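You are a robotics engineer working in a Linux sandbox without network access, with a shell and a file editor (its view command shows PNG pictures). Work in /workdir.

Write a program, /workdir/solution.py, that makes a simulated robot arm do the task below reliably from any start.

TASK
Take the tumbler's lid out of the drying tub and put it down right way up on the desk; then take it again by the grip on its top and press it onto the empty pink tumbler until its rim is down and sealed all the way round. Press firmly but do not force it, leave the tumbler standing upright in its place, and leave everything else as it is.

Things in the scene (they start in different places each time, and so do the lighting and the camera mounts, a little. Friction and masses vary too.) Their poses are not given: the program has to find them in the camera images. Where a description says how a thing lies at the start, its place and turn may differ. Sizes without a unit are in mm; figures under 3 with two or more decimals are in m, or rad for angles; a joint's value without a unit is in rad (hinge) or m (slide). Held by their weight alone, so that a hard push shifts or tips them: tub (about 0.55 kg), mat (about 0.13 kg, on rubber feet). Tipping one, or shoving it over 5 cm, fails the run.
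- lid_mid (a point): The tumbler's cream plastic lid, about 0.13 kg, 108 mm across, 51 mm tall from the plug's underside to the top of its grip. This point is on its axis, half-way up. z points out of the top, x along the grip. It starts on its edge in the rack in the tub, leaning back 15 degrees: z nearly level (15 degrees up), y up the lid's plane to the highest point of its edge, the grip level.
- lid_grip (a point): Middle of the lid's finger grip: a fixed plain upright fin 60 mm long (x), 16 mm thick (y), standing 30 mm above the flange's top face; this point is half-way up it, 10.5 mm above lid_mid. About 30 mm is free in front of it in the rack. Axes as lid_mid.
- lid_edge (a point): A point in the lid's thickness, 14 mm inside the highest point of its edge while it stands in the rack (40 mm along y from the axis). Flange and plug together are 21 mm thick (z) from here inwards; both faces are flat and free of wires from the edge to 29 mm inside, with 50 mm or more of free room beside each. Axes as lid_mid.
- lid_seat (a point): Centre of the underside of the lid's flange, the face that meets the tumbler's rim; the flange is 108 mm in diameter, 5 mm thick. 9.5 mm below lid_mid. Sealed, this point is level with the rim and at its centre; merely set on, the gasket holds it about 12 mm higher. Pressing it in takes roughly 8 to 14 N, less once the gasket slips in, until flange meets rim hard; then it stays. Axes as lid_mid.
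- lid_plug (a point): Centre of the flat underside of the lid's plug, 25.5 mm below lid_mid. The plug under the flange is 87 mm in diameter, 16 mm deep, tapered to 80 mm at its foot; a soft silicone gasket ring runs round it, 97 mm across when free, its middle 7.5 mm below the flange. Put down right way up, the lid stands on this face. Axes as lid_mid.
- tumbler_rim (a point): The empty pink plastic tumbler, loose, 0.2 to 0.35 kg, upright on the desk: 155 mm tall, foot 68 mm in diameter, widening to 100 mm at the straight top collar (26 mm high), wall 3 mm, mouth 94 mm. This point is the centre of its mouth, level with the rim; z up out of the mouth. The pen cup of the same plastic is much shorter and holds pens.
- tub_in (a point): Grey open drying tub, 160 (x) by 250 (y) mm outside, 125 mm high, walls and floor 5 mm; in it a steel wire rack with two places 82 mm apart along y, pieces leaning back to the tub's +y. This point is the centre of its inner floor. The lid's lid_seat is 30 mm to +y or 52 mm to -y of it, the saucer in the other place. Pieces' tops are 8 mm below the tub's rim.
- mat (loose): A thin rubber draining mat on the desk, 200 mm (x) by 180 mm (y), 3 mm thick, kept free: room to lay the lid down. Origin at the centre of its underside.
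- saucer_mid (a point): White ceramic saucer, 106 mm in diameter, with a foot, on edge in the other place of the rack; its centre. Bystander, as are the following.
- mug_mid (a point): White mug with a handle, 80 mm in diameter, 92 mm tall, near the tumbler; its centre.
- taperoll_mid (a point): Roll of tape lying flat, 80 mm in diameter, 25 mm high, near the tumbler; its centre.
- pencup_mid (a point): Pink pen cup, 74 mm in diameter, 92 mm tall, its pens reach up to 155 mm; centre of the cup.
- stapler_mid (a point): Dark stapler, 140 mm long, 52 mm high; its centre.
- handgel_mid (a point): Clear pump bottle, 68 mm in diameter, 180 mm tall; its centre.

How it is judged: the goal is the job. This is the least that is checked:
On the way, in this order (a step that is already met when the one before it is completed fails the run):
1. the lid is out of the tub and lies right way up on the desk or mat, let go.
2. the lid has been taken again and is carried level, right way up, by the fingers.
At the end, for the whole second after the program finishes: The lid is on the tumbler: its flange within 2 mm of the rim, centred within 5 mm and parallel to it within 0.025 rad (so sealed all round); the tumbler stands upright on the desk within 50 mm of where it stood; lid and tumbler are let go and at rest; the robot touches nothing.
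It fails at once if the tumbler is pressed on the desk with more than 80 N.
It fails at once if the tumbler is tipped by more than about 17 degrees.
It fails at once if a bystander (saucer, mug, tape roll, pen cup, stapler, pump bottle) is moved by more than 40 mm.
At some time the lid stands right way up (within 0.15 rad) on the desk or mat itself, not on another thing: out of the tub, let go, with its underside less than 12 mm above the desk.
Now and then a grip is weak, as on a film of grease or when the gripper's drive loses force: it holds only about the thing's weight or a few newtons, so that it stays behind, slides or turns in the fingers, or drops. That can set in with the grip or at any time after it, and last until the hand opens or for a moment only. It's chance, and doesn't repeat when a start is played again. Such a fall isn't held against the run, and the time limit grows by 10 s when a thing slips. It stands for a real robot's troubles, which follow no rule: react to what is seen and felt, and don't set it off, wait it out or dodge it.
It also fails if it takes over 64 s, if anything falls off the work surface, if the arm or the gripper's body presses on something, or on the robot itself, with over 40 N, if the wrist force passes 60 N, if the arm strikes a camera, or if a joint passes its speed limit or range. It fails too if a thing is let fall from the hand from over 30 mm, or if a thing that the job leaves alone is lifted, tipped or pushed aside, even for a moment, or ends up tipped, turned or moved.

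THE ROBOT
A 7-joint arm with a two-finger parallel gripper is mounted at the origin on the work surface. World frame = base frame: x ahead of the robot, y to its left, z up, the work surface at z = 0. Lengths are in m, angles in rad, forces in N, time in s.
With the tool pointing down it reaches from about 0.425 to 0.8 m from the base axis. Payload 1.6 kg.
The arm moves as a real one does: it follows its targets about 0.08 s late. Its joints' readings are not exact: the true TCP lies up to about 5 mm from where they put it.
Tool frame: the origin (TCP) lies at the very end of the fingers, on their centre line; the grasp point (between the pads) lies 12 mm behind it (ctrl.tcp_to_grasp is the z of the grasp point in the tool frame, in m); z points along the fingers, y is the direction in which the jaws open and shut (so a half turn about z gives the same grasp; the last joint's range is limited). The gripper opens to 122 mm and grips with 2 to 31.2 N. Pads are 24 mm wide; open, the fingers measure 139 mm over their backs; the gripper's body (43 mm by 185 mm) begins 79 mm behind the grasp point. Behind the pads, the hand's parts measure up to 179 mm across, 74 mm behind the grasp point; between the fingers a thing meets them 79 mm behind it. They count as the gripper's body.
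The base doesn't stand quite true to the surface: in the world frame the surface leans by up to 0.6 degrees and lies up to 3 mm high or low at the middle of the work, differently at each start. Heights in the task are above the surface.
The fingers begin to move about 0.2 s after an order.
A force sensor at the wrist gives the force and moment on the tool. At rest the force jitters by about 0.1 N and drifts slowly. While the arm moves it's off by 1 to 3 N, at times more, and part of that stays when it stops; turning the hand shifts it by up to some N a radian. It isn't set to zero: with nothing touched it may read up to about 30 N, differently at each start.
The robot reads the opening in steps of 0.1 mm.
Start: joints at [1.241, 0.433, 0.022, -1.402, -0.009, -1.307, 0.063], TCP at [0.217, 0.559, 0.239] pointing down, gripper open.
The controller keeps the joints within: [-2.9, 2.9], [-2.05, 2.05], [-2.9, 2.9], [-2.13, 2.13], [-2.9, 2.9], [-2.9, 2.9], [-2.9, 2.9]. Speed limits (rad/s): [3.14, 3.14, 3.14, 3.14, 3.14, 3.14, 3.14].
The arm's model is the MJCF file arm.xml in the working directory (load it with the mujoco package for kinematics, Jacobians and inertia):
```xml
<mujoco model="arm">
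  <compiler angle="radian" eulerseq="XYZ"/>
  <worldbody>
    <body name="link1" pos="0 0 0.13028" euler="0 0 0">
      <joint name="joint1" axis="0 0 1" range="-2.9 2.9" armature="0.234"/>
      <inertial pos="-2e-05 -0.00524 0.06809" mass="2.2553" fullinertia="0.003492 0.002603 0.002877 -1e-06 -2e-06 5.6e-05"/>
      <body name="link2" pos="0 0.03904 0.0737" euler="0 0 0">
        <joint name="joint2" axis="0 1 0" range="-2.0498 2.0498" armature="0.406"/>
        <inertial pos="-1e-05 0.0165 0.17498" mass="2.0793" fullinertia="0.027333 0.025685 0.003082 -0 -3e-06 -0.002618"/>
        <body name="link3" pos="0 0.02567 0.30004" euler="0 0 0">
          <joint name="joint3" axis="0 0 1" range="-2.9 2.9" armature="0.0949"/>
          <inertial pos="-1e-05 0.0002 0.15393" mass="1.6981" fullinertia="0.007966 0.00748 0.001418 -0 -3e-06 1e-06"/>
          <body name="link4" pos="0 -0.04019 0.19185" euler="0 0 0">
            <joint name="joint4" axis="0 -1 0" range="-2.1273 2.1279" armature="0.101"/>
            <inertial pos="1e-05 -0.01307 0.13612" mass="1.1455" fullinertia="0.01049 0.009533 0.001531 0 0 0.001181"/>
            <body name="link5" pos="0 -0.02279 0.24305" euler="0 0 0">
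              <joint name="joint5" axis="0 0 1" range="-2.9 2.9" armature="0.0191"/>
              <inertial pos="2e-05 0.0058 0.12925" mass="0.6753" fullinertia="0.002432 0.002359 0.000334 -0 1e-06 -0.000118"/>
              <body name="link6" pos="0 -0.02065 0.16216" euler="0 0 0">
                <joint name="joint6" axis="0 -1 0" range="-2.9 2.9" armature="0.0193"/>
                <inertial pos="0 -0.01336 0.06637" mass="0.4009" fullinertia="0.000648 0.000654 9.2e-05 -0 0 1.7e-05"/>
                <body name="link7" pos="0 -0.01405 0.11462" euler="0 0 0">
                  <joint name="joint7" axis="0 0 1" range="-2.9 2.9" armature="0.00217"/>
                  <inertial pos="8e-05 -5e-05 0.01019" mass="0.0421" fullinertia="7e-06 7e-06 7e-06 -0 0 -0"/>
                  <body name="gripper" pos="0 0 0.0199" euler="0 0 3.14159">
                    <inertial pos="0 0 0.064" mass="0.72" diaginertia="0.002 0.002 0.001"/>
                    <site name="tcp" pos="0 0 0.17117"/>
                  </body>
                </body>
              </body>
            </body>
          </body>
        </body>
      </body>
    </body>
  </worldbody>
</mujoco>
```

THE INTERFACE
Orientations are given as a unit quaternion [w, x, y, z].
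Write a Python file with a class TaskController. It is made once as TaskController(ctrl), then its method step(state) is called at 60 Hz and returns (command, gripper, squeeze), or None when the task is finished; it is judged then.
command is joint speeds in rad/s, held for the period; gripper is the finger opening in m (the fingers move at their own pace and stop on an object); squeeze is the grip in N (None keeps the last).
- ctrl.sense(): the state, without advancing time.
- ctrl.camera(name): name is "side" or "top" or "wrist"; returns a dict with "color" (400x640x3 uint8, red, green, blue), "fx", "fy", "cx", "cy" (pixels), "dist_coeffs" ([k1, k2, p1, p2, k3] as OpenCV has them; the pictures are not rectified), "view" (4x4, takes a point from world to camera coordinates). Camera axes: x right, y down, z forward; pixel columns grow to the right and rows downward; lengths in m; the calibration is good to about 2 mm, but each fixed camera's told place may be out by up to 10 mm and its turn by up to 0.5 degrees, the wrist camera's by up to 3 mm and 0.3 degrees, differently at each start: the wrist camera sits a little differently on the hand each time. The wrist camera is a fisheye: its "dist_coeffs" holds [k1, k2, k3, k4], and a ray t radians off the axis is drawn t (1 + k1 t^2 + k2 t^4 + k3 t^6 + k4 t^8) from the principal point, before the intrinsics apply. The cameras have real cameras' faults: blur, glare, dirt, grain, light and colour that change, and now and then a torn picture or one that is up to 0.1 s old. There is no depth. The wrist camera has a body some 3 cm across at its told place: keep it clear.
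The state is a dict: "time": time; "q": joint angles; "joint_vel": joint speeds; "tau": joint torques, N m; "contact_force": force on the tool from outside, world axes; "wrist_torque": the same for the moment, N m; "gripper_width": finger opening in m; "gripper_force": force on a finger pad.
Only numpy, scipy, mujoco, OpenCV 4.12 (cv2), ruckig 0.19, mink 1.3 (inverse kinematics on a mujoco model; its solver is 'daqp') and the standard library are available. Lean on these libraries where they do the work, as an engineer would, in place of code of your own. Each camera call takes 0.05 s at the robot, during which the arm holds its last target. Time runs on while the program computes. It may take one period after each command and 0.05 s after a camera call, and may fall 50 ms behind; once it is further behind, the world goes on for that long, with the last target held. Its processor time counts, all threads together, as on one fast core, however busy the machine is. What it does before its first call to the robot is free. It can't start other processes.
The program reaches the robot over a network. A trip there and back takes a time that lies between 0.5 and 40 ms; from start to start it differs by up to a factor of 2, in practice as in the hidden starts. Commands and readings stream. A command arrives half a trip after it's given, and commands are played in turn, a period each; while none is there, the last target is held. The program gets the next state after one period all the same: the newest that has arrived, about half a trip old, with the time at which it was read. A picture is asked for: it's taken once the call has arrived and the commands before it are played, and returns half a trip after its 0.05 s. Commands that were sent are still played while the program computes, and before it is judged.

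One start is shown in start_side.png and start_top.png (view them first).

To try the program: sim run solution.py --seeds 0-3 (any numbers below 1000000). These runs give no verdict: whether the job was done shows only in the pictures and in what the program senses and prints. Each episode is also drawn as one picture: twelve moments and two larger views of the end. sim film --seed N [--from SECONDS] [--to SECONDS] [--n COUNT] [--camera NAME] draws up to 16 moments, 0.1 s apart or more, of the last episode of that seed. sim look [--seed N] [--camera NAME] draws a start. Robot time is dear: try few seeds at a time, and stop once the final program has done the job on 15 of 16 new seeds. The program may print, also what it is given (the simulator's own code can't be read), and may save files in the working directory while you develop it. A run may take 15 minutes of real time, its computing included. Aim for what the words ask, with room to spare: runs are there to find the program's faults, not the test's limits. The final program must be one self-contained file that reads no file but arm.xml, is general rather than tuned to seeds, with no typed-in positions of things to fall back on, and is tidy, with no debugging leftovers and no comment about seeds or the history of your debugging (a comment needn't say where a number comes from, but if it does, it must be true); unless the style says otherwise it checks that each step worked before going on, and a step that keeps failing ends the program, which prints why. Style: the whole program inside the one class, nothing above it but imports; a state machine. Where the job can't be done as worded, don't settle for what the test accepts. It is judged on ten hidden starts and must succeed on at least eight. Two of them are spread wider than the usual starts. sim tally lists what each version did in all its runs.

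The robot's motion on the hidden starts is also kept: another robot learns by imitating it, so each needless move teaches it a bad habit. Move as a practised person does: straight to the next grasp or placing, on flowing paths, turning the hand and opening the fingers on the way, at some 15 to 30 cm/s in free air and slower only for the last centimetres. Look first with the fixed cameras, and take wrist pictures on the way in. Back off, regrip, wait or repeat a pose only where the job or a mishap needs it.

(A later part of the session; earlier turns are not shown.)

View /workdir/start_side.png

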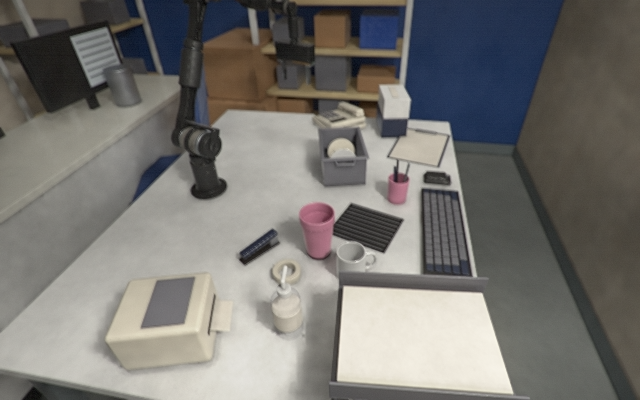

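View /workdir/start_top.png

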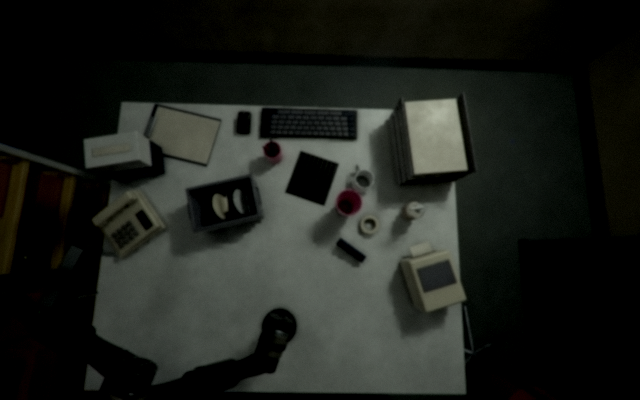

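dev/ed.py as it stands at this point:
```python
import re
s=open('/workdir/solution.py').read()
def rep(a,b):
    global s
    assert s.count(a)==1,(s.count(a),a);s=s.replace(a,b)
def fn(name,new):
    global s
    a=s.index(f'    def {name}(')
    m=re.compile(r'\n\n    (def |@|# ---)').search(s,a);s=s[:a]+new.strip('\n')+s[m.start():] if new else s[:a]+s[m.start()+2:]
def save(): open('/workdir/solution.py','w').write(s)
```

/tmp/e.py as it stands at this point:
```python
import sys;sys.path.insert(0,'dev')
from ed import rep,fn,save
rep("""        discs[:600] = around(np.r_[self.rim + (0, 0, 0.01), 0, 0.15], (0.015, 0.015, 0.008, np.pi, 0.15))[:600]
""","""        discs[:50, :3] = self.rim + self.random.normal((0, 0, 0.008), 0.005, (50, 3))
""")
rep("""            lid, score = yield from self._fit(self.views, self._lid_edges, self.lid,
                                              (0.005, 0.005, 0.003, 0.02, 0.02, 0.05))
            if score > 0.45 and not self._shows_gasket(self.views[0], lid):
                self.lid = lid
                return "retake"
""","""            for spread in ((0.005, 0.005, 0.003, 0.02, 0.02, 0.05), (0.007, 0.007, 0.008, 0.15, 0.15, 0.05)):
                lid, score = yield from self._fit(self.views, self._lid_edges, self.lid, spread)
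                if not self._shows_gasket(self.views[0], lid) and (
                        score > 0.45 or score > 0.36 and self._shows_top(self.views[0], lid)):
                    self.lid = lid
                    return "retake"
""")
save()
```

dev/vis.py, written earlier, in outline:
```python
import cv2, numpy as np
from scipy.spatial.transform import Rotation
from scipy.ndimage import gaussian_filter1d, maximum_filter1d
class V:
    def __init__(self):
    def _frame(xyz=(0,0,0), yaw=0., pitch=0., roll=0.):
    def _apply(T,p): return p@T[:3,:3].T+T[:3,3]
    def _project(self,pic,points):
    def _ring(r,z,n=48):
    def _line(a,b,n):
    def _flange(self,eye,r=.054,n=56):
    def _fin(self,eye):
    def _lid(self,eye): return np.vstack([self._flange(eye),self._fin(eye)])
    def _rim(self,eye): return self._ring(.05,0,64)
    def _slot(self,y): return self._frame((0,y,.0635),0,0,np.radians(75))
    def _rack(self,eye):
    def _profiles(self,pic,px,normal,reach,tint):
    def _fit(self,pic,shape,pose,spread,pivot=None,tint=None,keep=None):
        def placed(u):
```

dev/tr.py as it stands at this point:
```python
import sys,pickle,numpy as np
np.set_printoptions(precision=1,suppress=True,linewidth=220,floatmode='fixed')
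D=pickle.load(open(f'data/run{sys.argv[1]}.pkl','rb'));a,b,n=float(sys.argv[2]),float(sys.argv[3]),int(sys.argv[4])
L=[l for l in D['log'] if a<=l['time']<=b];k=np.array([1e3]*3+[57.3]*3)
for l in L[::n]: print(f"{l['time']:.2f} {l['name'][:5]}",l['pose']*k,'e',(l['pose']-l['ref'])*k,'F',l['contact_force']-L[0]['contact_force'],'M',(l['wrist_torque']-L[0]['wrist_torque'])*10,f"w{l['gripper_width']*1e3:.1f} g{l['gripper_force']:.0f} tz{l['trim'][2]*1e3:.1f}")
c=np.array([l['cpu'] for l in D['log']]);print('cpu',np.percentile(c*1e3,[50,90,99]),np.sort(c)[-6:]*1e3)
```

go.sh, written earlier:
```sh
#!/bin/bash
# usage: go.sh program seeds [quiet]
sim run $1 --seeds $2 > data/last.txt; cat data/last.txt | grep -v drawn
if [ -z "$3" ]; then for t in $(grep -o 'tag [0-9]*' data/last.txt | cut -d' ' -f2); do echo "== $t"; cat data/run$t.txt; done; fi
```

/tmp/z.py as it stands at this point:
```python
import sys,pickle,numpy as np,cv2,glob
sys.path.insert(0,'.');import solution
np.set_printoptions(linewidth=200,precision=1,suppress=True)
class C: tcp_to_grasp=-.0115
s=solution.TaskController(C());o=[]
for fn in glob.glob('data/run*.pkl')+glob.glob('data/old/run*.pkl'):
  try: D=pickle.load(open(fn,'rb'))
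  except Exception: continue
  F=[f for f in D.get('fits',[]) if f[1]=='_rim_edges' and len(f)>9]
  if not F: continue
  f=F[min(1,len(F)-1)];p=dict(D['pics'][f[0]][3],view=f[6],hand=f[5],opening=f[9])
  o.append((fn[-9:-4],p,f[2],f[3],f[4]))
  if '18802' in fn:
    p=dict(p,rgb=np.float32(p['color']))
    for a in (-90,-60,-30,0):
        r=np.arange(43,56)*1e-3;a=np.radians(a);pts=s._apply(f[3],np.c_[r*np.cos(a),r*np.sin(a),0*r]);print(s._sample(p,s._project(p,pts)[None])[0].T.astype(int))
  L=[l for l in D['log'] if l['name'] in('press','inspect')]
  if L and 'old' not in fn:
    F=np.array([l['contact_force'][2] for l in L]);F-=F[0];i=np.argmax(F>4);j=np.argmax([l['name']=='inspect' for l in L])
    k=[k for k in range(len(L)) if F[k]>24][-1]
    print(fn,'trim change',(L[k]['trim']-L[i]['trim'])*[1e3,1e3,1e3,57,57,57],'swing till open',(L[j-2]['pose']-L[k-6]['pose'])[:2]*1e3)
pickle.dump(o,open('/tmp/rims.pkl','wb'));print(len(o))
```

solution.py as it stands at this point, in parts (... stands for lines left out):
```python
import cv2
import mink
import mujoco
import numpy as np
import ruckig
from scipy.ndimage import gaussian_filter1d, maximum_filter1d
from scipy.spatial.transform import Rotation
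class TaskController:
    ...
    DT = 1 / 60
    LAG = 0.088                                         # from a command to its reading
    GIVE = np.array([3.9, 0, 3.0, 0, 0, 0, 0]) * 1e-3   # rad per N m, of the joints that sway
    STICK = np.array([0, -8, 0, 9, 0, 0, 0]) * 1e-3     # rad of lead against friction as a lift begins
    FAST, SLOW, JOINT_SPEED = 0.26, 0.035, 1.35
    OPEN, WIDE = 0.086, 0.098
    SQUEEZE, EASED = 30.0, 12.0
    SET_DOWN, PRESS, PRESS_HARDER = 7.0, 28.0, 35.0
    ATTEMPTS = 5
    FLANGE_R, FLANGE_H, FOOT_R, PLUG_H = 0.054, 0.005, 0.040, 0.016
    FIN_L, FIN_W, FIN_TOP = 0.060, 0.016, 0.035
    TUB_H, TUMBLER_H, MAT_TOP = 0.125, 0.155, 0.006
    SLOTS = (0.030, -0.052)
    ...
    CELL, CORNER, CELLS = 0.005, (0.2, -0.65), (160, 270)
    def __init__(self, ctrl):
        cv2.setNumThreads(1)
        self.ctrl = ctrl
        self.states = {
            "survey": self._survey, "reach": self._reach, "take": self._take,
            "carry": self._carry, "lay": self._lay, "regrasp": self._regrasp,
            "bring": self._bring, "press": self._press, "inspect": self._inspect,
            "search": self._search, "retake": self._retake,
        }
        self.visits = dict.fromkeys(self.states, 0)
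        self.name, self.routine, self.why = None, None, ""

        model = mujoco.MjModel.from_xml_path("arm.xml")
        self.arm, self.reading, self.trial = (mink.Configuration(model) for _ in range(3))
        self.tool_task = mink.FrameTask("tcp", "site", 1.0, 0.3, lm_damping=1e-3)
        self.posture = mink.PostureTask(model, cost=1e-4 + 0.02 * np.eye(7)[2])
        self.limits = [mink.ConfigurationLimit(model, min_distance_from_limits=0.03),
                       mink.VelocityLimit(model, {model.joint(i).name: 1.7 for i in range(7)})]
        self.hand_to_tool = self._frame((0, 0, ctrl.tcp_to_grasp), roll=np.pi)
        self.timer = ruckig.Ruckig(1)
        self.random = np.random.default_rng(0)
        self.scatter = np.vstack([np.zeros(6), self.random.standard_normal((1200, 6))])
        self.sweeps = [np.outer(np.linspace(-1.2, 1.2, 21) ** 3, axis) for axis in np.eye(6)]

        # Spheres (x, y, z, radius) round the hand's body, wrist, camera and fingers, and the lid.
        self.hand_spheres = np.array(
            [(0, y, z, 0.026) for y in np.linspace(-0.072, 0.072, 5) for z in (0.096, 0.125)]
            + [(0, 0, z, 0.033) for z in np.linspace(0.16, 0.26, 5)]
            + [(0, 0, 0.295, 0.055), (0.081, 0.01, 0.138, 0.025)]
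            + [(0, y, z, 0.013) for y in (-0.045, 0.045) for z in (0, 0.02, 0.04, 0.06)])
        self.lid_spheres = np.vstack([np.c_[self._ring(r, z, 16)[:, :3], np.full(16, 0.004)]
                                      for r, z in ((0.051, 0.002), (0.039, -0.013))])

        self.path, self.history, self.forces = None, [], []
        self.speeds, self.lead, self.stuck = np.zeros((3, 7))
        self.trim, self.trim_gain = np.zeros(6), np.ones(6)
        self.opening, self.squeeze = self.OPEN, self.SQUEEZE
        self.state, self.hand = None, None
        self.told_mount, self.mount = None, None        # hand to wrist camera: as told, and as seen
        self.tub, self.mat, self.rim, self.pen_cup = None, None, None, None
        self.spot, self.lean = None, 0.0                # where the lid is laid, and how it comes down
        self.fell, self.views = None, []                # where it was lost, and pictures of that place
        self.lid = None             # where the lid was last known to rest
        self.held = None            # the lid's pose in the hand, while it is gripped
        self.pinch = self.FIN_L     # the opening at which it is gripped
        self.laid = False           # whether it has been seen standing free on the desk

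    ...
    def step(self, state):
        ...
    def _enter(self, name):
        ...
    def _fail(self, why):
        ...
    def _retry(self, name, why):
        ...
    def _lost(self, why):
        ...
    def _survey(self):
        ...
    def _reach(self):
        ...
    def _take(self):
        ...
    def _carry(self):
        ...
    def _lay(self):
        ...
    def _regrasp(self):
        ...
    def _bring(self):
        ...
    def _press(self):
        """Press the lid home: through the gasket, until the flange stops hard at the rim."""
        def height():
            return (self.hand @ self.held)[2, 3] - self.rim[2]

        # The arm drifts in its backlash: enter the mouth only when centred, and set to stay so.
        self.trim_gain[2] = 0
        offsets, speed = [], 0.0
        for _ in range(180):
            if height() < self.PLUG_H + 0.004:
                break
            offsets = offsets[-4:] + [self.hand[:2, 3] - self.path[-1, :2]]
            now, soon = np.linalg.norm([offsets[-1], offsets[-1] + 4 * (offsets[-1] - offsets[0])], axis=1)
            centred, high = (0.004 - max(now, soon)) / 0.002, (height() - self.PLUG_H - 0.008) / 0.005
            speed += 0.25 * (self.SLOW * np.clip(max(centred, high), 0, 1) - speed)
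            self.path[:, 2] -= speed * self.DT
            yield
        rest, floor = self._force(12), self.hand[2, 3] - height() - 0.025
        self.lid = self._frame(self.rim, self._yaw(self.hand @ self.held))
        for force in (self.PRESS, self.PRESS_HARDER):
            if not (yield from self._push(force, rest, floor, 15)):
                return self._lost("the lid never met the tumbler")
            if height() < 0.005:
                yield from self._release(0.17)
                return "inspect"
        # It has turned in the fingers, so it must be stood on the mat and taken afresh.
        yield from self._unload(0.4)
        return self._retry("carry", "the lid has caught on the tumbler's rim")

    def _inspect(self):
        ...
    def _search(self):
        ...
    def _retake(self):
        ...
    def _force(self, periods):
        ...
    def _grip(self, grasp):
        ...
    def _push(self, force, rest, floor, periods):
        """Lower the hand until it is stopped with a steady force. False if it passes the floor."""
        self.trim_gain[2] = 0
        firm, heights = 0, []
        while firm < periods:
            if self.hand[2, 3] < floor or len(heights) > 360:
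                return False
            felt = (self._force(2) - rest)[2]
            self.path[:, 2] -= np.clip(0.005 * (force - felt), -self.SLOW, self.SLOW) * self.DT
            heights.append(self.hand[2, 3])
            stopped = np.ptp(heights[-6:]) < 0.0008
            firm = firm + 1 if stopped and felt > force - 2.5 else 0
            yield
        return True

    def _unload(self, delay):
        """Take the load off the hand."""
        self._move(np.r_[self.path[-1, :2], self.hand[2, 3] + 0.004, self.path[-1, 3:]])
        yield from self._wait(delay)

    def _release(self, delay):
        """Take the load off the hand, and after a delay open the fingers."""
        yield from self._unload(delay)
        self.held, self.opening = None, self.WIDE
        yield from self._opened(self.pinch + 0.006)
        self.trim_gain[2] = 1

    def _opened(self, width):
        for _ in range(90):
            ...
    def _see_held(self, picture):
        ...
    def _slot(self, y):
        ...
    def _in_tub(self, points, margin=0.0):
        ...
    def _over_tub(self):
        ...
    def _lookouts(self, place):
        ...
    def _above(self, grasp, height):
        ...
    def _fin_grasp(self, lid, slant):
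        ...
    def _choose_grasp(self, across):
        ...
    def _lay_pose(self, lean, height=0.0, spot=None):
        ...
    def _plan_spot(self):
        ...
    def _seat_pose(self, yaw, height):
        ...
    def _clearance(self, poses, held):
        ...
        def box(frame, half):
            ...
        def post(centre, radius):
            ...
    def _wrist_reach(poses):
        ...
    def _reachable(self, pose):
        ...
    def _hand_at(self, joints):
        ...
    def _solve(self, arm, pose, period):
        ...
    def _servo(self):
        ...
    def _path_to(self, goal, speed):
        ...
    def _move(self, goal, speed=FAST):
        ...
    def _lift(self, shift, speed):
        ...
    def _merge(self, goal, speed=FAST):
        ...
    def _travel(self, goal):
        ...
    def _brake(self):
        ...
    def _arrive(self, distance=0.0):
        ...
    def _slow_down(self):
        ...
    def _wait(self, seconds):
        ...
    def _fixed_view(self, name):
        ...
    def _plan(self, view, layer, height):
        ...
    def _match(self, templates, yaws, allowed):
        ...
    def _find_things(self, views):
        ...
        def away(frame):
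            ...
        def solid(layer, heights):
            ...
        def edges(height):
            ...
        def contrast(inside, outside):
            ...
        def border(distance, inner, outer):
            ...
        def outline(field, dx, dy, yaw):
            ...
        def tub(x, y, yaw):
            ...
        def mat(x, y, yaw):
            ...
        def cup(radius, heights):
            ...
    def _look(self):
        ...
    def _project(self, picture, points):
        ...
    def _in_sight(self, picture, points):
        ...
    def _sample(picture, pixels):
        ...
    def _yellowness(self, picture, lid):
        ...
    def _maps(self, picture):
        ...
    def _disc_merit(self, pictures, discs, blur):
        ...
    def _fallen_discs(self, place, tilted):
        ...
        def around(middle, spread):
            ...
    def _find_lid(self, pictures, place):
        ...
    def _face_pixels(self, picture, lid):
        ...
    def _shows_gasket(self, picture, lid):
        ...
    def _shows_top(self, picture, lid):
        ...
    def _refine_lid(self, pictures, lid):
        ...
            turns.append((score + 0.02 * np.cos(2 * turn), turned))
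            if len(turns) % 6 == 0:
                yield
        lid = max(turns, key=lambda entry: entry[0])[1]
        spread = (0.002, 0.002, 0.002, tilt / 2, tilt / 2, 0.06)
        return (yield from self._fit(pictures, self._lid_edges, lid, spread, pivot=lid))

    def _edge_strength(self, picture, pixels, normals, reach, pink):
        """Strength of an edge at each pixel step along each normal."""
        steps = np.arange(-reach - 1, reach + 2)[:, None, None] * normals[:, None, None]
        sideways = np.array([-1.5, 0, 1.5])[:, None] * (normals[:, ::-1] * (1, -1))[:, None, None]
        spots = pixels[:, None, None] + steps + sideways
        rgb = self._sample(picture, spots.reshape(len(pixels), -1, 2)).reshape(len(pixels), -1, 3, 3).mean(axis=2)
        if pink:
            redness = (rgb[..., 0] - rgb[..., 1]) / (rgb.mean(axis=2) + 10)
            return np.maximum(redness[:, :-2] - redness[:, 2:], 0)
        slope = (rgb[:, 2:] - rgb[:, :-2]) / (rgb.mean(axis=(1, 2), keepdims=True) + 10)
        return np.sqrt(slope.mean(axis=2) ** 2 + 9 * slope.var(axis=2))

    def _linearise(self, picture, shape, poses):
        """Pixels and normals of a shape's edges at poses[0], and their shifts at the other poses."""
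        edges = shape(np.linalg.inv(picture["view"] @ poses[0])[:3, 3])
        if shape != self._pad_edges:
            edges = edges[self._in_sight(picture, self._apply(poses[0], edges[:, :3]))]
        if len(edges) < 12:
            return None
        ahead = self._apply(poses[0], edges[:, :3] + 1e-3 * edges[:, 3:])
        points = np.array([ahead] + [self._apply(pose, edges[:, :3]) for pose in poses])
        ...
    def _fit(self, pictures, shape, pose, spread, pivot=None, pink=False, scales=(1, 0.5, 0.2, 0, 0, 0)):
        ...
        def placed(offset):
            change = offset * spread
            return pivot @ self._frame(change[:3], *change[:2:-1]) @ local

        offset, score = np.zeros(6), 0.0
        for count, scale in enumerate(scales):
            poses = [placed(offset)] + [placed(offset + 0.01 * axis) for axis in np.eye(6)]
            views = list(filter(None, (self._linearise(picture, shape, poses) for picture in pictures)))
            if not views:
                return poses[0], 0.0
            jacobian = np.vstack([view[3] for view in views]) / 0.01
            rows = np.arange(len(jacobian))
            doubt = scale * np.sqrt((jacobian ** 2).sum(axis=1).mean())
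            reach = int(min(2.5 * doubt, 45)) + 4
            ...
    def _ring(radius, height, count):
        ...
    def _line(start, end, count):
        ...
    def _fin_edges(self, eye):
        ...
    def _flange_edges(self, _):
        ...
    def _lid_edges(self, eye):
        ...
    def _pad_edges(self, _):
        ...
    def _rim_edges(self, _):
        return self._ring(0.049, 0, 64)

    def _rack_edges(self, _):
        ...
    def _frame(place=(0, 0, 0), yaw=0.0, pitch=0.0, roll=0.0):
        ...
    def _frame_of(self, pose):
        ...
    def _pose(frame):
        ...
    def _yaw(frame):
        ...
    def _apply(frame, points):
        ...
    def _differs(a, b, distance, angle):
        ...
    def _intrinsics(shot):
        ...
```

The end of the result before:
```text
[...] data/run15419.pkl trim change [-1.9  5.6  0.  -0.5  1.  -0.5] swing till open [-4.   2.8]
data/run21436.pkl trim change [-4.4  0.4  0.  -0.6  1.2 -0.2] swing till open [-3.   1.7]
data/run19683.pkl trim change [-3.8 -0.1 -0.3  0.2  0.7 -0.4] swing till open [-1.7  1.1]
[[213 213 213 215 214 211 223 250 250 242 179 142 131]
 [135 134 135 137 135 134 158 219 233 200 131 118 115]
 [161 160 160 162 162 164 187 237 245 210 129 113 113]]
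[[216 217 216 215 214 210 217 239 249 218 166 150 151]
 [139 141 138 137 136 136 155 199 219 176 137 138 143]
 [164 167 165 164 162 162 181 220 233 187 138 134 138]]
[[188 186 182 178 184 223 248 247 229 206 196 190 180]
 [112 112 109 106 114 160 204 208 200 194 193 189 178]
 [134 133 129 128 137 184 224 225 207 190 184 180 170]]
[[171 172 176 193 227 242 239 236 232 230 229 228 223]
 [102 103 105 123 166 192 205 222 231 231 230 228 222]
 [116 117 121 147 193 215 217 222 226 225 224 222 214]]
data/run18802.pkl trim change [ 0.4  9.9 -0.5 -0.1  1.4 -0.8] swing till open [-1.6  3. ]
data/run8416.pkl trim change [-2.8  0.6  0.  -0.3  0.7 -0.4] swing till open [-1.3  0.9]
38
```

```bash
cd /workdir && cat > /tmp/e.py <<'E'
import sys;sys.path.insert(0,'dev')
from ed import rep,fn,save
fn('_edge_strength','''
    def _edge_strength(self, picture, pixels, normals, reach, pink):
        """Strength of an edge, or of the pink rim's narrow top, at each pixel step along each normal."""
        steps = np.arange(-reach - 1 - pink, reach + 2 + pink)[:, None, None] * normals[:, None, None]
        sideways = np.array([-1.5, 0, 1.5])[:, None] * (normals[:, ::-1] * (1, -1))[:, None, None]
        spots = pixels[:, None, None] + steps + sideways
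        rgb = self._sample(picture, spots.reshape(len(pixels), -1, 2)).reshape(len(pixels), -1, 3, 3).mean(axis=2)
        if pink:
            # The dim wall brightens at the top's inner edge, and the pink ends at its outer edge.
            grey = rgb.mean(axis=2) + 10
            redness = (rgb[..., 0] - rgb[..., 1]) / grey
            inner = np.log(grey[:, 2:-2] / grey[:, :-4]) * np.clip(redness[:, :-4] / 0.3, 0, 1)
            return 0.7 * (np.maximum(inner, 0) + np.maximum(redness[:, 2:-2] - redness[:, 4:], 0))
        slope = (rgb[:, 2:] - rgb[:, :-2]) / (rgb.mean(axis=(1, 2), keepdims=True) + 10)
        return np.sqrt(slope.mean(axis=2) ** 2 + 9 * slope.var(axis=2))
''')
rep("self._ring(0.049, 0, 64)","self._ring(0.048, 0, 64)")
save()
E
python /tmp/e.py; cat > /tmp/r.py <<'E'
import sys,pickle,numpy as np,cv2,glob
sys.path.insert(0,'.');sys.path.insert(0,'dev');import solution
from vis import run
np.set_printoptions(linewidth=200,precision=1,suppress=True)
class C: tcp_to_grasp=-.0115
s=solution.TaskController(C());o=[];ds=[];seen=set()
for tag,p,g,T,sc in pickle.load(open('/tmp/rims.pkl','rb')):
    if tag in seen: continue
    seen.add(tag);p['rgb']=np.float32(p['color'])
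    N,sc2=run(s._fit([p],s._rim_edges,g,(.012,.012,.003,0,0,0),pink=True));d=p['hand'][:3,:3].T@(N-T)[:3,3]*1e3;ds.append(d)
    print(tag,f'{sc:.2f} {sc2:.2f}',d,'z',round(N[2,3]*1e3,1))
    c=s._project(p,N[None,:3,3])[0].round().astype(int)-(56,54);im=cv2.resize(p['color'][c[1]:c[1]+72,c[0]:c[0]+112,::-1],None,fx=4.25,fy=4.25,interpolation=cv2.INTER_CUBIC)
    for u in s._project(p,s._apply(N,s._ring(.0485,0,64)[:,:3])): cv2.circle(im,tuple(((u-c+.5)*4.25).astype(int)),1,(0,255,0),-1)
    for u in s._project(p,s._apply(T,s._ring(.0485,0,64)[:,:3])): cv2.circle(im,tuple(((u-c+.5)*4.25).astype(int)),1,(255,0,0),-1)
    cv2.putText(im,tag,(3,15),0,.5,(0,0,255));o.append((np.linalg.norm(d[:2]),im))
print(np.mean(ds,0),np.std(ds,0));o=[x[1] for x in sorted(o,key=lambda x:-x[0])][:16]
cv2.imwrite('m.png',np.vstack([np.hstack(o[i:i+4]) for i in range(0,16,4)]))
E
python /tmp/r.py
```

View /workdir/m.png

```text
n7776 0.45 0.46 [-0.4 -0.2 -1.2] z 152.5
15499 0.43 0.41 [-0.8  0.3 -0.1] z 152.4
22109 0.41 0.45 [-0.6 -0.1 -1.8] z 150.1
28607 0.40 0.38 [-0.5  0.  -0.1] z 155.5
19979 0.41 0.44 [-0.4 -0.1 -0.6] z 154.8
10981 0.42 0.42 [-0.5 -0.  -1.1] z 153.3
16986 0.45 0.49 [-0.6 -0.2 -1.8] z 153.2
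14905 0.40 0.39 [-0.5 -0.   0.9] z 154.5
16989 0.39 0.43 [-0.3  0.1 -1.5] z 154.8
22243 0.48 0.46 [-0.4 -0.9  2.4] z 157.6
15098 0.47 0.48 [-0.7 -0.   0.2] z 154.6
14226 0.43 0.41 [-0.5 -0.8  1.9] z 155.1
10405 0.51 0.48 [-1.7  0.4  1.6] z 155.8
15419 0.38 0.42 [-1.1 -0.6 -1.3] z 151.9
21436 0.38 0.43 [-0.9 -0.1 -1.1] z 150.8
19683 0.42 0.42 [-1.1 -0.4 -0.1] z 155.3
18802 0.29 0.38 [ 1.3 -0.  -0.4] z 151.8
n8416 0.49 0.45 [-0.7  0.8  1. ] z 152.3
21067 0.48 0.53 [-0.4 -0.1 -2.1] z 156.0
14310 0.42 0.40 [-0.5  0.5 -0.8] z 155.2
14880 0.47 0.53 [ 0.2 -0.6 -2.9] z 154.3
14784 0.49 0.46 [-0.8 -0.5 -0. ] z 151.9
22117 0.40 0.44 [-0.5 -0.  -1.2] z 154.2
15271 0.48 0.47 [-0.4  0.1 -0.4] z 151.7
14643 0.40 0.43 [-0.7  0.3 -0.5] z 155.8
22567 0.48 0.46 [-1.2 -0.1  1.9] z 152.3
12089 0.42 0.41 [-0.6  0.  -0.8] z 152.8
16280 0.50 0.56 [-0.5  0.2 -2.4] z 155.4
20223 0.49 0.49 [-1.2  0.2 -0.1] z 153.4
14650 0.53 0.55 [-0.7  0.5  0.6] z 152.8
12660 0.43 0.43 [-0.7  0.5  0.4] z 154.5
23502 0.50 0.50 [-0.2 -0.1 -1.3] z 153.6
15160 0.51 0.52 [-0.5  0.4 -0.1] z 153.5
15834 0.45 0.53 [-0.5 -0.3 -2.5] z 148.7
16462 0.36 0.47 [1.4 0.7 0.4] z 155.4
[-0.5 -0.  -0.4] [0.6 0.4 1.3]
```

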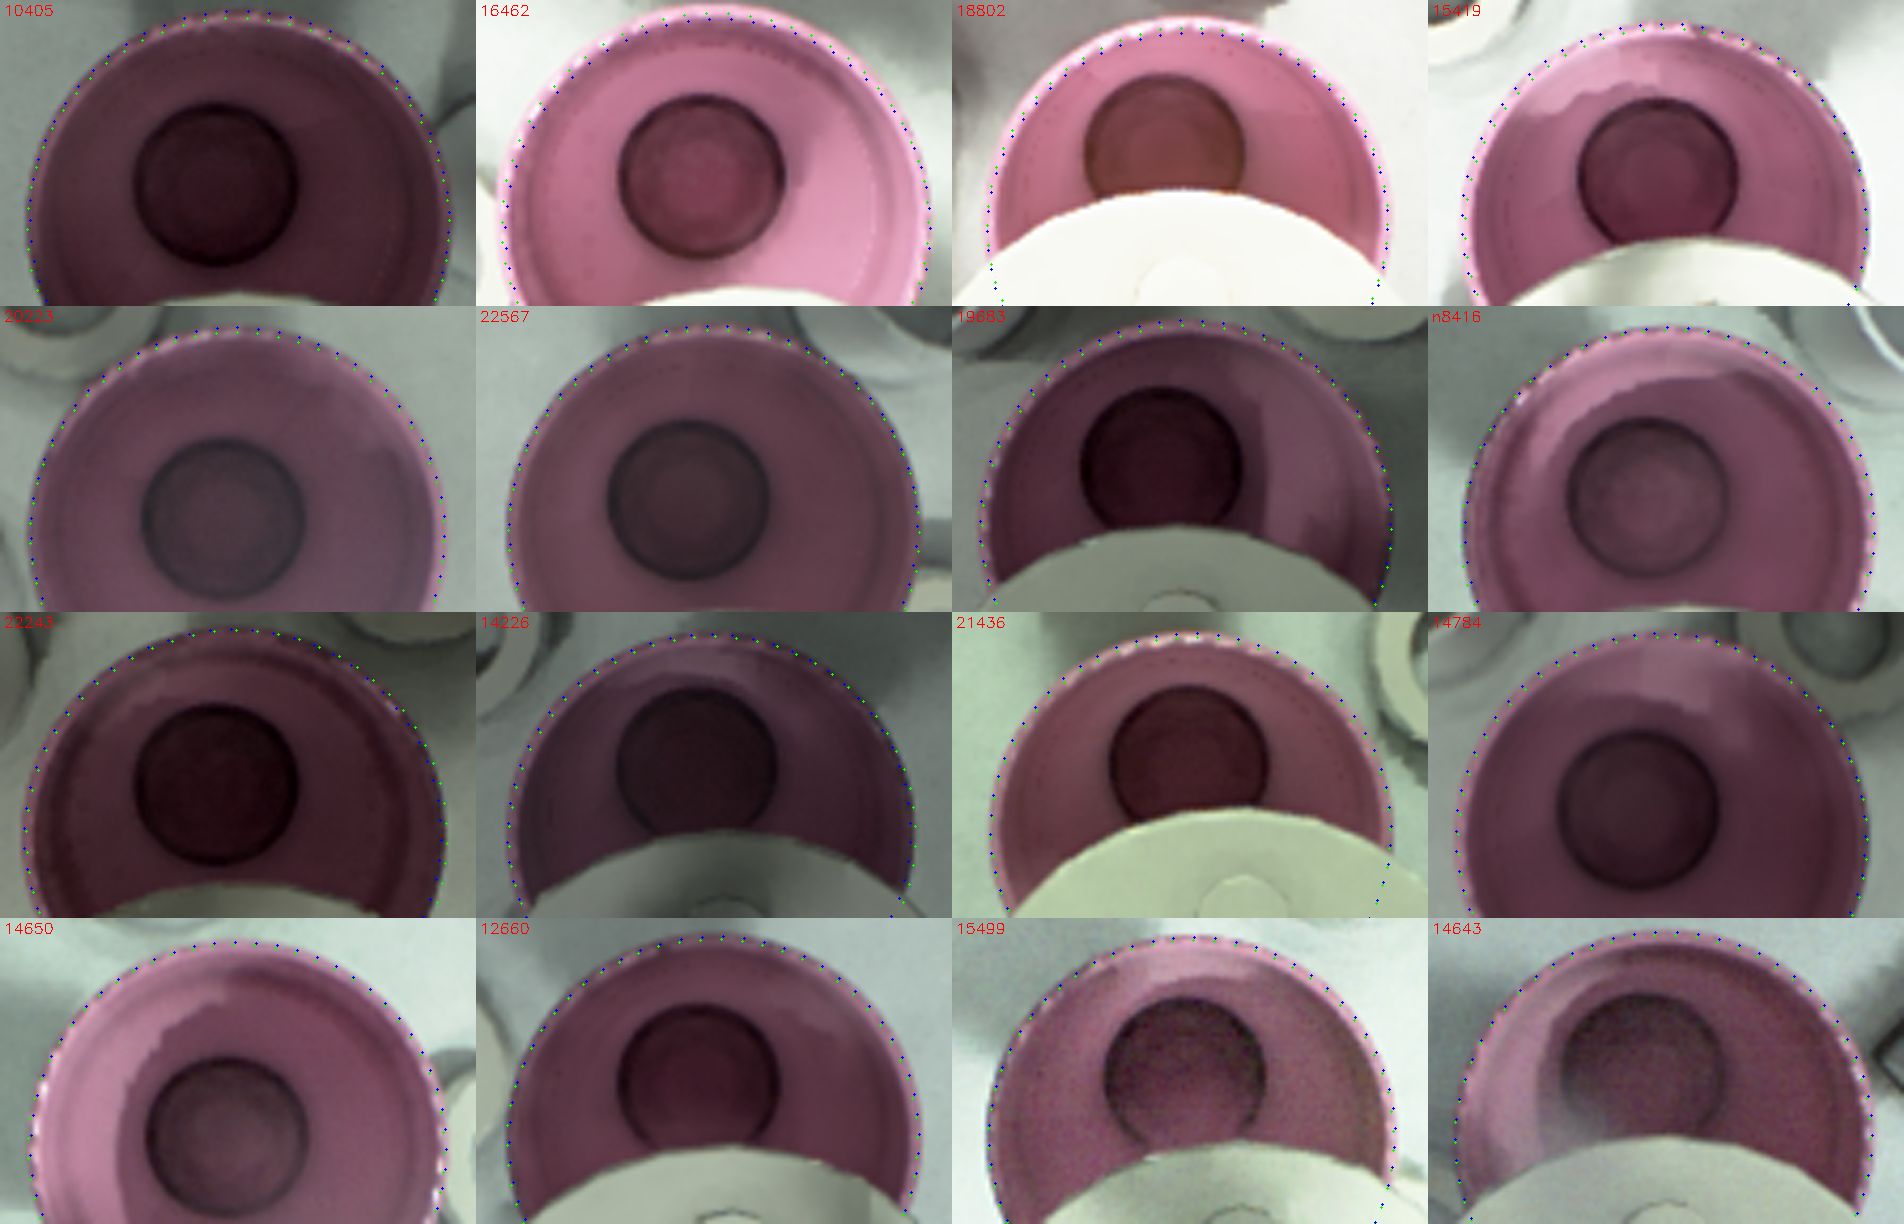

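```bash
cd /workdir && cat > /tmp/e.py <<'E'
import sys;sys.path.insert(0,'dev')
from ed import rep,fn,save
rep("""            # The dim wall brightens at the top's inner edge, and the pink ends at its outer edge.
""","""            # The pink ends at the top's outer edge; where glare bleaches the top, its inner edge shows.
""")
rep("""            return 0.7 * (np.maximum(inner, 0) + np.maximum(redness[:, 2:-2] - redness[:, 4:], 0))
""","""            bleached = np.clip((rgb[:, 2:-2, 0] - 205) / 25, 0, 1)
            return 1.5 * bleached * np.maximum(inner, 0) + np.maximum(redness[:, 2:-2] - redness[:, 4:], 0)
""")
rep("""        offsets, speed = [], 0.0
        for _ in range(180):
            if height() < self.PLUG_H + 0.004:
                break
            offsets = offsets[-4:] + [self.hand[:2, 3] - self.path[-1, :2]]
            now, soon = np.linalg.norm([offsets[-1], offsets[-1] + 4 * (offsets[-1] - offsets[0])], axis=1)
            centred, high = (0.004 - max(now, soon)) / 0.002, (height() - self.PLUG_H - 0.008) / 0.005
            speed += 0.25 * (self.SLOW * np.clip(max(centred, high), 0, 1) - speed)
""","""        offsets, speed, gate = [], 0.0, self.hand[2, 3] - height() + self.PLUG_H + 0.005
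        for _ in range(180):
            if self.path[-1, 2] < gate - 0.003:
                break
            offsets = offsets[-4:] + [self.hand[:2, 3] - self.path[-1, :2]]
            now, soon = np.linalg.norm([offsets[-1], offsets[-1] + 4 * (offsets[-1] - offsets[0])], axis=1)
            centred, high = (0.0035 - max(now, soon)) / 0.0015, (self.path[-1, 2] - gate) / 0.006
            speed += 0.35 * (self.SLOW * np.clip(max(centred, high), 0, 1) - speed)
""")
fn('_unload','''
    def _unload(self, delay):
        """Take the load off the hand, and with it the trim that has built up against the load."""
        built_up = self.trim - self.free_trim
        goal = np.r_[self.path[-1, :2], self.hand[2, 3] + 0.004, self.path[-1, 3:]]
        self.path, self.trim, self.trim_gain[:] = self.path + built_up, self.free_trim, 0
        self._move(goal)
        yield from self._wait(delay)
''')
rep("""        yield from self._opened(self.pinch + 0.006)
        self.trim_gain[2] = 1
""","""        yield from self._opened(self.pinch + 0.006)
        self.trim_gain[:] = 1
""")
rep("""        rest, floor = self._force(12), self.hand[2, 3] - height() - 0.025
""","""        rest, floor = self._force(12), self.hand[2, 3] - height() - 0.025
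""")
rep("""            firm = firm + 1 if stopped and felt > force - 2.5 else 0
""","""            firm = firm + 1 if stopped and felt > force - 2.5 else 0
            if felt < 4:
                self.free_trim = self.trim.copy()
""")
rep("self.trim, self.trim_gain = np.zeros(6), np.ones(6)","self.trim, self.free_trim, self.trim_gain = np.zeros(6), np.zeros(6), np.ones(6)")
save()
E
python /tmp/e.py; python /tmp/r.py | awk '/18802|16462|15419|14650|^\[/'; echo "# rim" >> dev/rec.py; dev/go.sh dev/rec.py 214 | grep -A12 -e bring -e seed| cut -c1-150;  python dev/tr.py 18802 13.8 18.0 6; sim tally | tail -2
```

```text
15419 0.38 0.45 [-0.9 -1.4  3.4] z 156.6
18802 0.29 0.45 [ 2.1 -0.  -0.5] z 151.6
14650 0.53 0.52 [-0.   0.  -0.1] z 152.1
16462 0.36 0.54 [1.9 1.  0.9] z 155.8
[0.1 0.  0. ] [0.5 0.3 0.6]
seed 214: ran (18.71 s, 0.25 s of it while the program computed)
  peaks (forces smoothed over 0.04 s; joint_speed as a share of its limit): {'wrist_N': 26.87, 'joint_speed': 0.44}
  printed:
    Done: the lid is sealed.
    tag 18802 t 17.4083
1 run
== 18802
0.00 -> survey 
   0.57 pic5 _pad_edges 0.82 [217.1 561.  248.5  68.7  -0.1   0.4] hand: 
0.57 -> reach 
   2.84 pic6 _rack_edges 0.55 [425.3 230.5  -0.9   3.9   0.    0. ] hand: 
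   2.92 pic7 _rack_edges 0.58 [425.4 229.7  -0.1   3.6   0.    0. ] hand: 
   2.92 pic7 _fin_edges 0.56 [423.6 259.8  63.4   3.6   0.   75. ] hand: 
--
11.72 -> bring 
   13.24 pic10 _rim_edges 0.44 [ 585.8 -319.9  151.6    0.     0.     0. ] hand: 
   13.32 pic11 _rim_edges 0.45 [ 585.9 -319.7  151.7    0.     0.     0. ] hand: 
   13.36 pic11 _lid_edges 0.46 [ 589.8 -285.9  205.1    1.7   -0.4    0. ] hand: [  0.2  -0.1 -18.4  89.6  -0.    0. ]
   13.39 pic11 _lid_edges 0.51 [ 590.1 -285.   201.6    2.3   -0.6    3.5] hand: [ -0.7   0.2 -21.8  90.2  -0.3   3.6]
13.93 -> press 
16.61 -> inspect 
   17.34 pic12 _lid_edges 0.38 [ 586.8 -321.2  153.7    2.1   -0.1    3.3] hand: [ -1.3   1.2 -81.2  90.2  -0.    3.5]
17.41 -> done 
13.81 bring [ 586.7 -304.4  209.9  -88.0    0.1   -0.3] e [-0.0  6.6  2.7 -0.0  0.1 -0.2] F [0.0 0.0 0.0] M [0.0 0.0 0.0] w59.8 g30 tz-2.3
13.91 bring [ 586.8 -312.6  205.4  -88.0   -0.1   -0.1] e [ 0.5  3.5  1.3 -0.1 -0.0 -0.0] F [ 0.6 -0.4 -1.0] M [-0.3 -0.2 -0.0] w59.8 g30 tz-2.1
14.01 press [ 586.2 -318.4  202.5  -88.1   -0.1   -0.0] e [ 0.1  0.5  2.5 -0.2 -0.1  0.0] F [-0.2 -0.1  0.0] M [-0.1 -0.1  0.0] w59.8 g30 tz-2.1
14.11 press [ 585.4 -322.3  199.4  -88.2   -0.1   -0.0] e [-0.6 -2.7  3.3 -0.3 -0.1 -0.0] F [-0.6  0.1 -0.7] M [-0.2  0.2 -0.1] w59.8 g30 tz-2.1
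14.21 press [ 585.9 -325.1  197.4  -88.4   -0.2    0.2] e [-0.2 -5.6  3.9 -0.4 -0.2  0.2] F [-0.4 -0.1 -0.5] M [-0.3 -0.0 -0.0] w59.8 g30 tz-2.1
14.31 press [ 584.7 -325.1  194.2  -88.4   -0.2    0.1] e [-1.3 -5.5  2.0 -0.5 -0.1  0.1] F [-0.5  0.0 -1.1] M [ 0.1  0.1 -0.0] w59.8 g30 tz-2.1
14.41 press [ 583.0 -322.9  192.1  -88.3    0.0   -0.3] e [-3.0 -3.3  0.5 -0.3  0.1 -0.3] F [-0.1  0.4 -0.6] M [-0.1  0.1 -0.1] w59.8 g30 tz-2.1
14.51 press [ 584.1 -320.1  191.1  -88.0    0.0   -0.3] e [-1.9 -0.5 -0.2 -0.1  0.1 -0.3] F [-0.9  0.3 -0.6] M [ 0.1 -0.0  0.0] w59.8 g30 tz-2.1
14.61 press [ 586.3 -317.3  190.6  -87.7   -0.0   -0.2] e [ 0.3  2.3 -0.5  0.2  0.0 -0.2] F [-0.3  0.3 -0.4] M [ 0.1 -0.0 -0.0] w59.8 g30 tz-2.1
14.71 press [ 588.4 -313.7  190.3  -87.4    0.0   -0.1] e [ 2.4  5.9 -0.8  0.6  0.1 -0.1] F [-0.1  0.3 -0.4] M [ 0.0  0.0 -0.1] w59.8 g30 tz-2.1
14.81 press [ 588.0 -315.0  190.1  -87.5   -0.0   -0.1] e [ 2.0  4.6 -1.0  0.4  0.0 -0.0] F [-0.1 -0.4 -0.4] M [ 0.1 -0.1 -0.1] w59.8 g30 tz-2.1
14.91 press [ 586.7 -317.5  190.0  -87.7   -0.0   -0.1] e [ 0.7  2.1 -1.1  0.2  0.0 -0.1] F [-0.1 -0.2 -0.7] M [-0.3  0.1  0.0] w59.8 g30 tz-2.1
15.01 press [ 586.2 -318.5  189.8  -87.8   -0.0   -0.1] e [ 0.2  1.0 -0.0  0.1  0.0 -0.0] F [ 0.0  0.4 -0.5] M [ 0.0 -0.1 -0.1] w59.8 g30 tz-2.1
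15.11 press [ 586.2 -319.2  188.5  -87.9   -0.1   -0.0] e [ 0.1  0.3  1.9  0.0 -0.0  0.0] F [-0.1 -0.1  0.1] M [ 0.0 -0.1 -0.0] w59.8 g30 tz-2.1
15.21 press [ 586.3 -319.9  187.0  -87.8   -0.1    0.1] e [ 0.3 -0.4  3.9  0.1 -0.1  0.1] F [-0.2  0.1  3.0] M [0.4 0.4 0.1] w59.8 g30 tz-2.1
15.31 press [ 586.3 -321.7  184.9  -88.0   -0.2    0.2] e [ 0.2 -2.1  5.4 -0.1 -0.1  0.3] F [0.1 0.9 7.5] M [ 2.0 -0.5  0.0] w59.8 g30 tz-2.1
15.41 press [ 586.5 -321.7  184.5  -88.0   -0.4    0.2] e [ 0.5 -2.1  8.4 -0.1 -0.3  0.3] F [-1.9  1.0 13.6] M [1.4 3.0 0.1] w59.8 g30 tz-2.1
15.51 press [ 586.6 -322.0  183.3  -88.2   -0.4    0.3] e [ 0.6 -2.5 10.7 -0.2 -0.3  0.4] F [-1.9  1.7 15.9] M [ 2.3  3.9 -0.0] w59.8 g30 tz-2.1
15.61 press [ 586.5 -322.0  179.9  -88.5   -0.3    0.3] e [ 0.4 -2.5 10.8 -0.5 -0.3  0.4] F [-0.6  1.1 12.2] M [ 3.1  3.7 -0.1] w59.8 g30 tz-2.1
15.71 press [ 586.3 -321.6  174.4  -88.7   -0.2    0.2] e [ 0.3 -2.1  8.9 -0.7 -0.2  0.2] F [-0.6  1.1 10.9] M [ 1.7  0.6 -0.6] w59.8 g30 tz-2.1
15.81 press [ 586.1 -321.7  173.7  -88.6   -0.3    0.1] e [ 0.1 -2.2 11.6 -0.7 -0.2  0.2] F [-0.8  1.4 19.3] M [ 5.0  7.8 -0.7] w59.8 g30 tz-2.1
15.91 press [ 586.2 -321.7  173.7  -88.6   -0.3    0.2] e [ 0.1 -2.2 14.2 -0.7 -0.3  0.2] F [-1.9  2.7 25.0] M [ 7.7 12.0 -1.3] w59.8 g30 tz-2.1
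16.01 press [ 586.2 -321.8  173.6  -88.5   -0.4    0.2] e [ 0.1 -2.3 14.7 -0.6 -0.3  0.2] F [-2.4  3.3 27.6] M [ 8.6 13.6 -1.8] w59.8 g30 tz-2.1
16.11 press [ 586.2 -321.8  173.6  -88.4   -0.4    0.2] e [ 0.1 -2.3 14.8 -0.5 -0.3  0.2] F [-2.4  3.4 27.0] M [ 8.7 13.7 -1.7] w59.8 g30 tz-2.1
16.21 press [ 586.2 -321.8  173.6  -88.2   -0.4    0.2] e [ 0.7 -6.9 14.7 -1.2 -0.9  0.8] F [-2.4  3.2 27.6] M [ 8.7 13.6 -1.4] w59.8 g30 tz-2.1
16.31 press [ 586.2 -321.8  173.6  -88.2   -0.4    0.2] e [ 0.7 -6.2 12.1 -1.1 -0.8  0.7] F [-2.2  2.9 26.8] M [ 8.3 13.1 -1.7] w59.8 g30 tz-2.1
16.41 press [ 586.2 -321.8  173.6  -88.2   -0.3    0.2] e [ 0.4 -4.5  5.4 -0.8 -0.5  0.5] F [-1.1  2.1 24.4] M [ 6.7  9.0 -1.4] w59.8 g30 tz-2.1
16.51 press [ 586.3 -321.7  173.7  -88.3   -0.2    0.1] e [ 0.3 -2.8 -1.2 -0.5 -0.2  0.2] F [-0.1  0.4 15.8] M [ 2.7  3.3 -0.4] w59.8 g30 tz-2.1
16.61 inspe [ 585.7 -320.7  169.4  -88.4    0.1   -0.2] e [-0.3 -1.2 -8.1 -0.4  0.1 -0.1] F [ 0.1  0.4 -0.8] M [0.1 0.1 0.0] w66.5 g0 tz-1.8
16.71 inspe [ 583.0 -320.5  173.3  -88.4    0.1   -0.5] e [-3.0 -0.9 -5.7 -0.4  0.2 -0.5] F [-0.4 -0.0  2.2] M [-0.1  0.1  0.1] w84.2 g0 tz-0.4
16.81 inspe [ 583.1 -320.6  171.6  -88.3    0.2   -0.6] e [ -2.9  -1.0 -14.1  -0.4   0.3  -0.5] F [-0.4 -0.6 -0.8] M [-0.1  0.2 -0.0] w96.2 g0 tz0.8
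16.91 inspe [ 582.5 -320.0  181.3  -88.2    0.3   -0.8] e [ -3.5  -0.5 -17.6  -0.2   0.4  -0.7] F [-0.8  0.3 -0.2] M [ 0.1  0.3 -0.1] w97.8 g0 tz1.4
17.01 inspe [ 584.5 -321.0  197.9  -88.1    0.1   -0.3] e [ -1.6  -1.5 -17.0  -0.2   0.1  -0.3] F [-0.2  0.4  0.6] M [ 0.1  0.1 -0.1] w98.0 g0 tz1.6
17.11 inspe [ 585.4 -321.8  216.1  -88.1   -0.1   -0.1] e [ -0.7  -2.3 -12.5  -0.2  -0.1  -0.0] F [-0.2  0.4  0.9] M [-0.1  0.2 -0.0] w98.0 g0 tz1.7
17.21 inspe [ 585.6 -321.9  230.0  -88.1   -0.2    0.0] e [-0.5 -2.4 -6.0 -0.2 -0.1  0.1] F [-0.3  0.5  0.9] M [ 0.2  0.1 -0.0] w98.0 g0 tz1.7
17.36 inspe [ 585.5 -321.8  238.7  -88.1   -0.2    0.1] e [-0.5 -2.3  1.1 -0.1 -0.2  0.1] F [-0.1  0.3  0.7] M [ 0.0 -0.0  0.0] w98.0 g0 tz1.5
cpu [0.0 1.6 7.1] [ 11.1  11.6  11.9  12.5  14.1 358.5]
version 14, dev/rec.py: 1 runs, on seeds 214; peak wrist force 27 N, highest fall 0 mm, largest shift of a thing to be left alone 1 mm
The program as it stands hasn't run.
```

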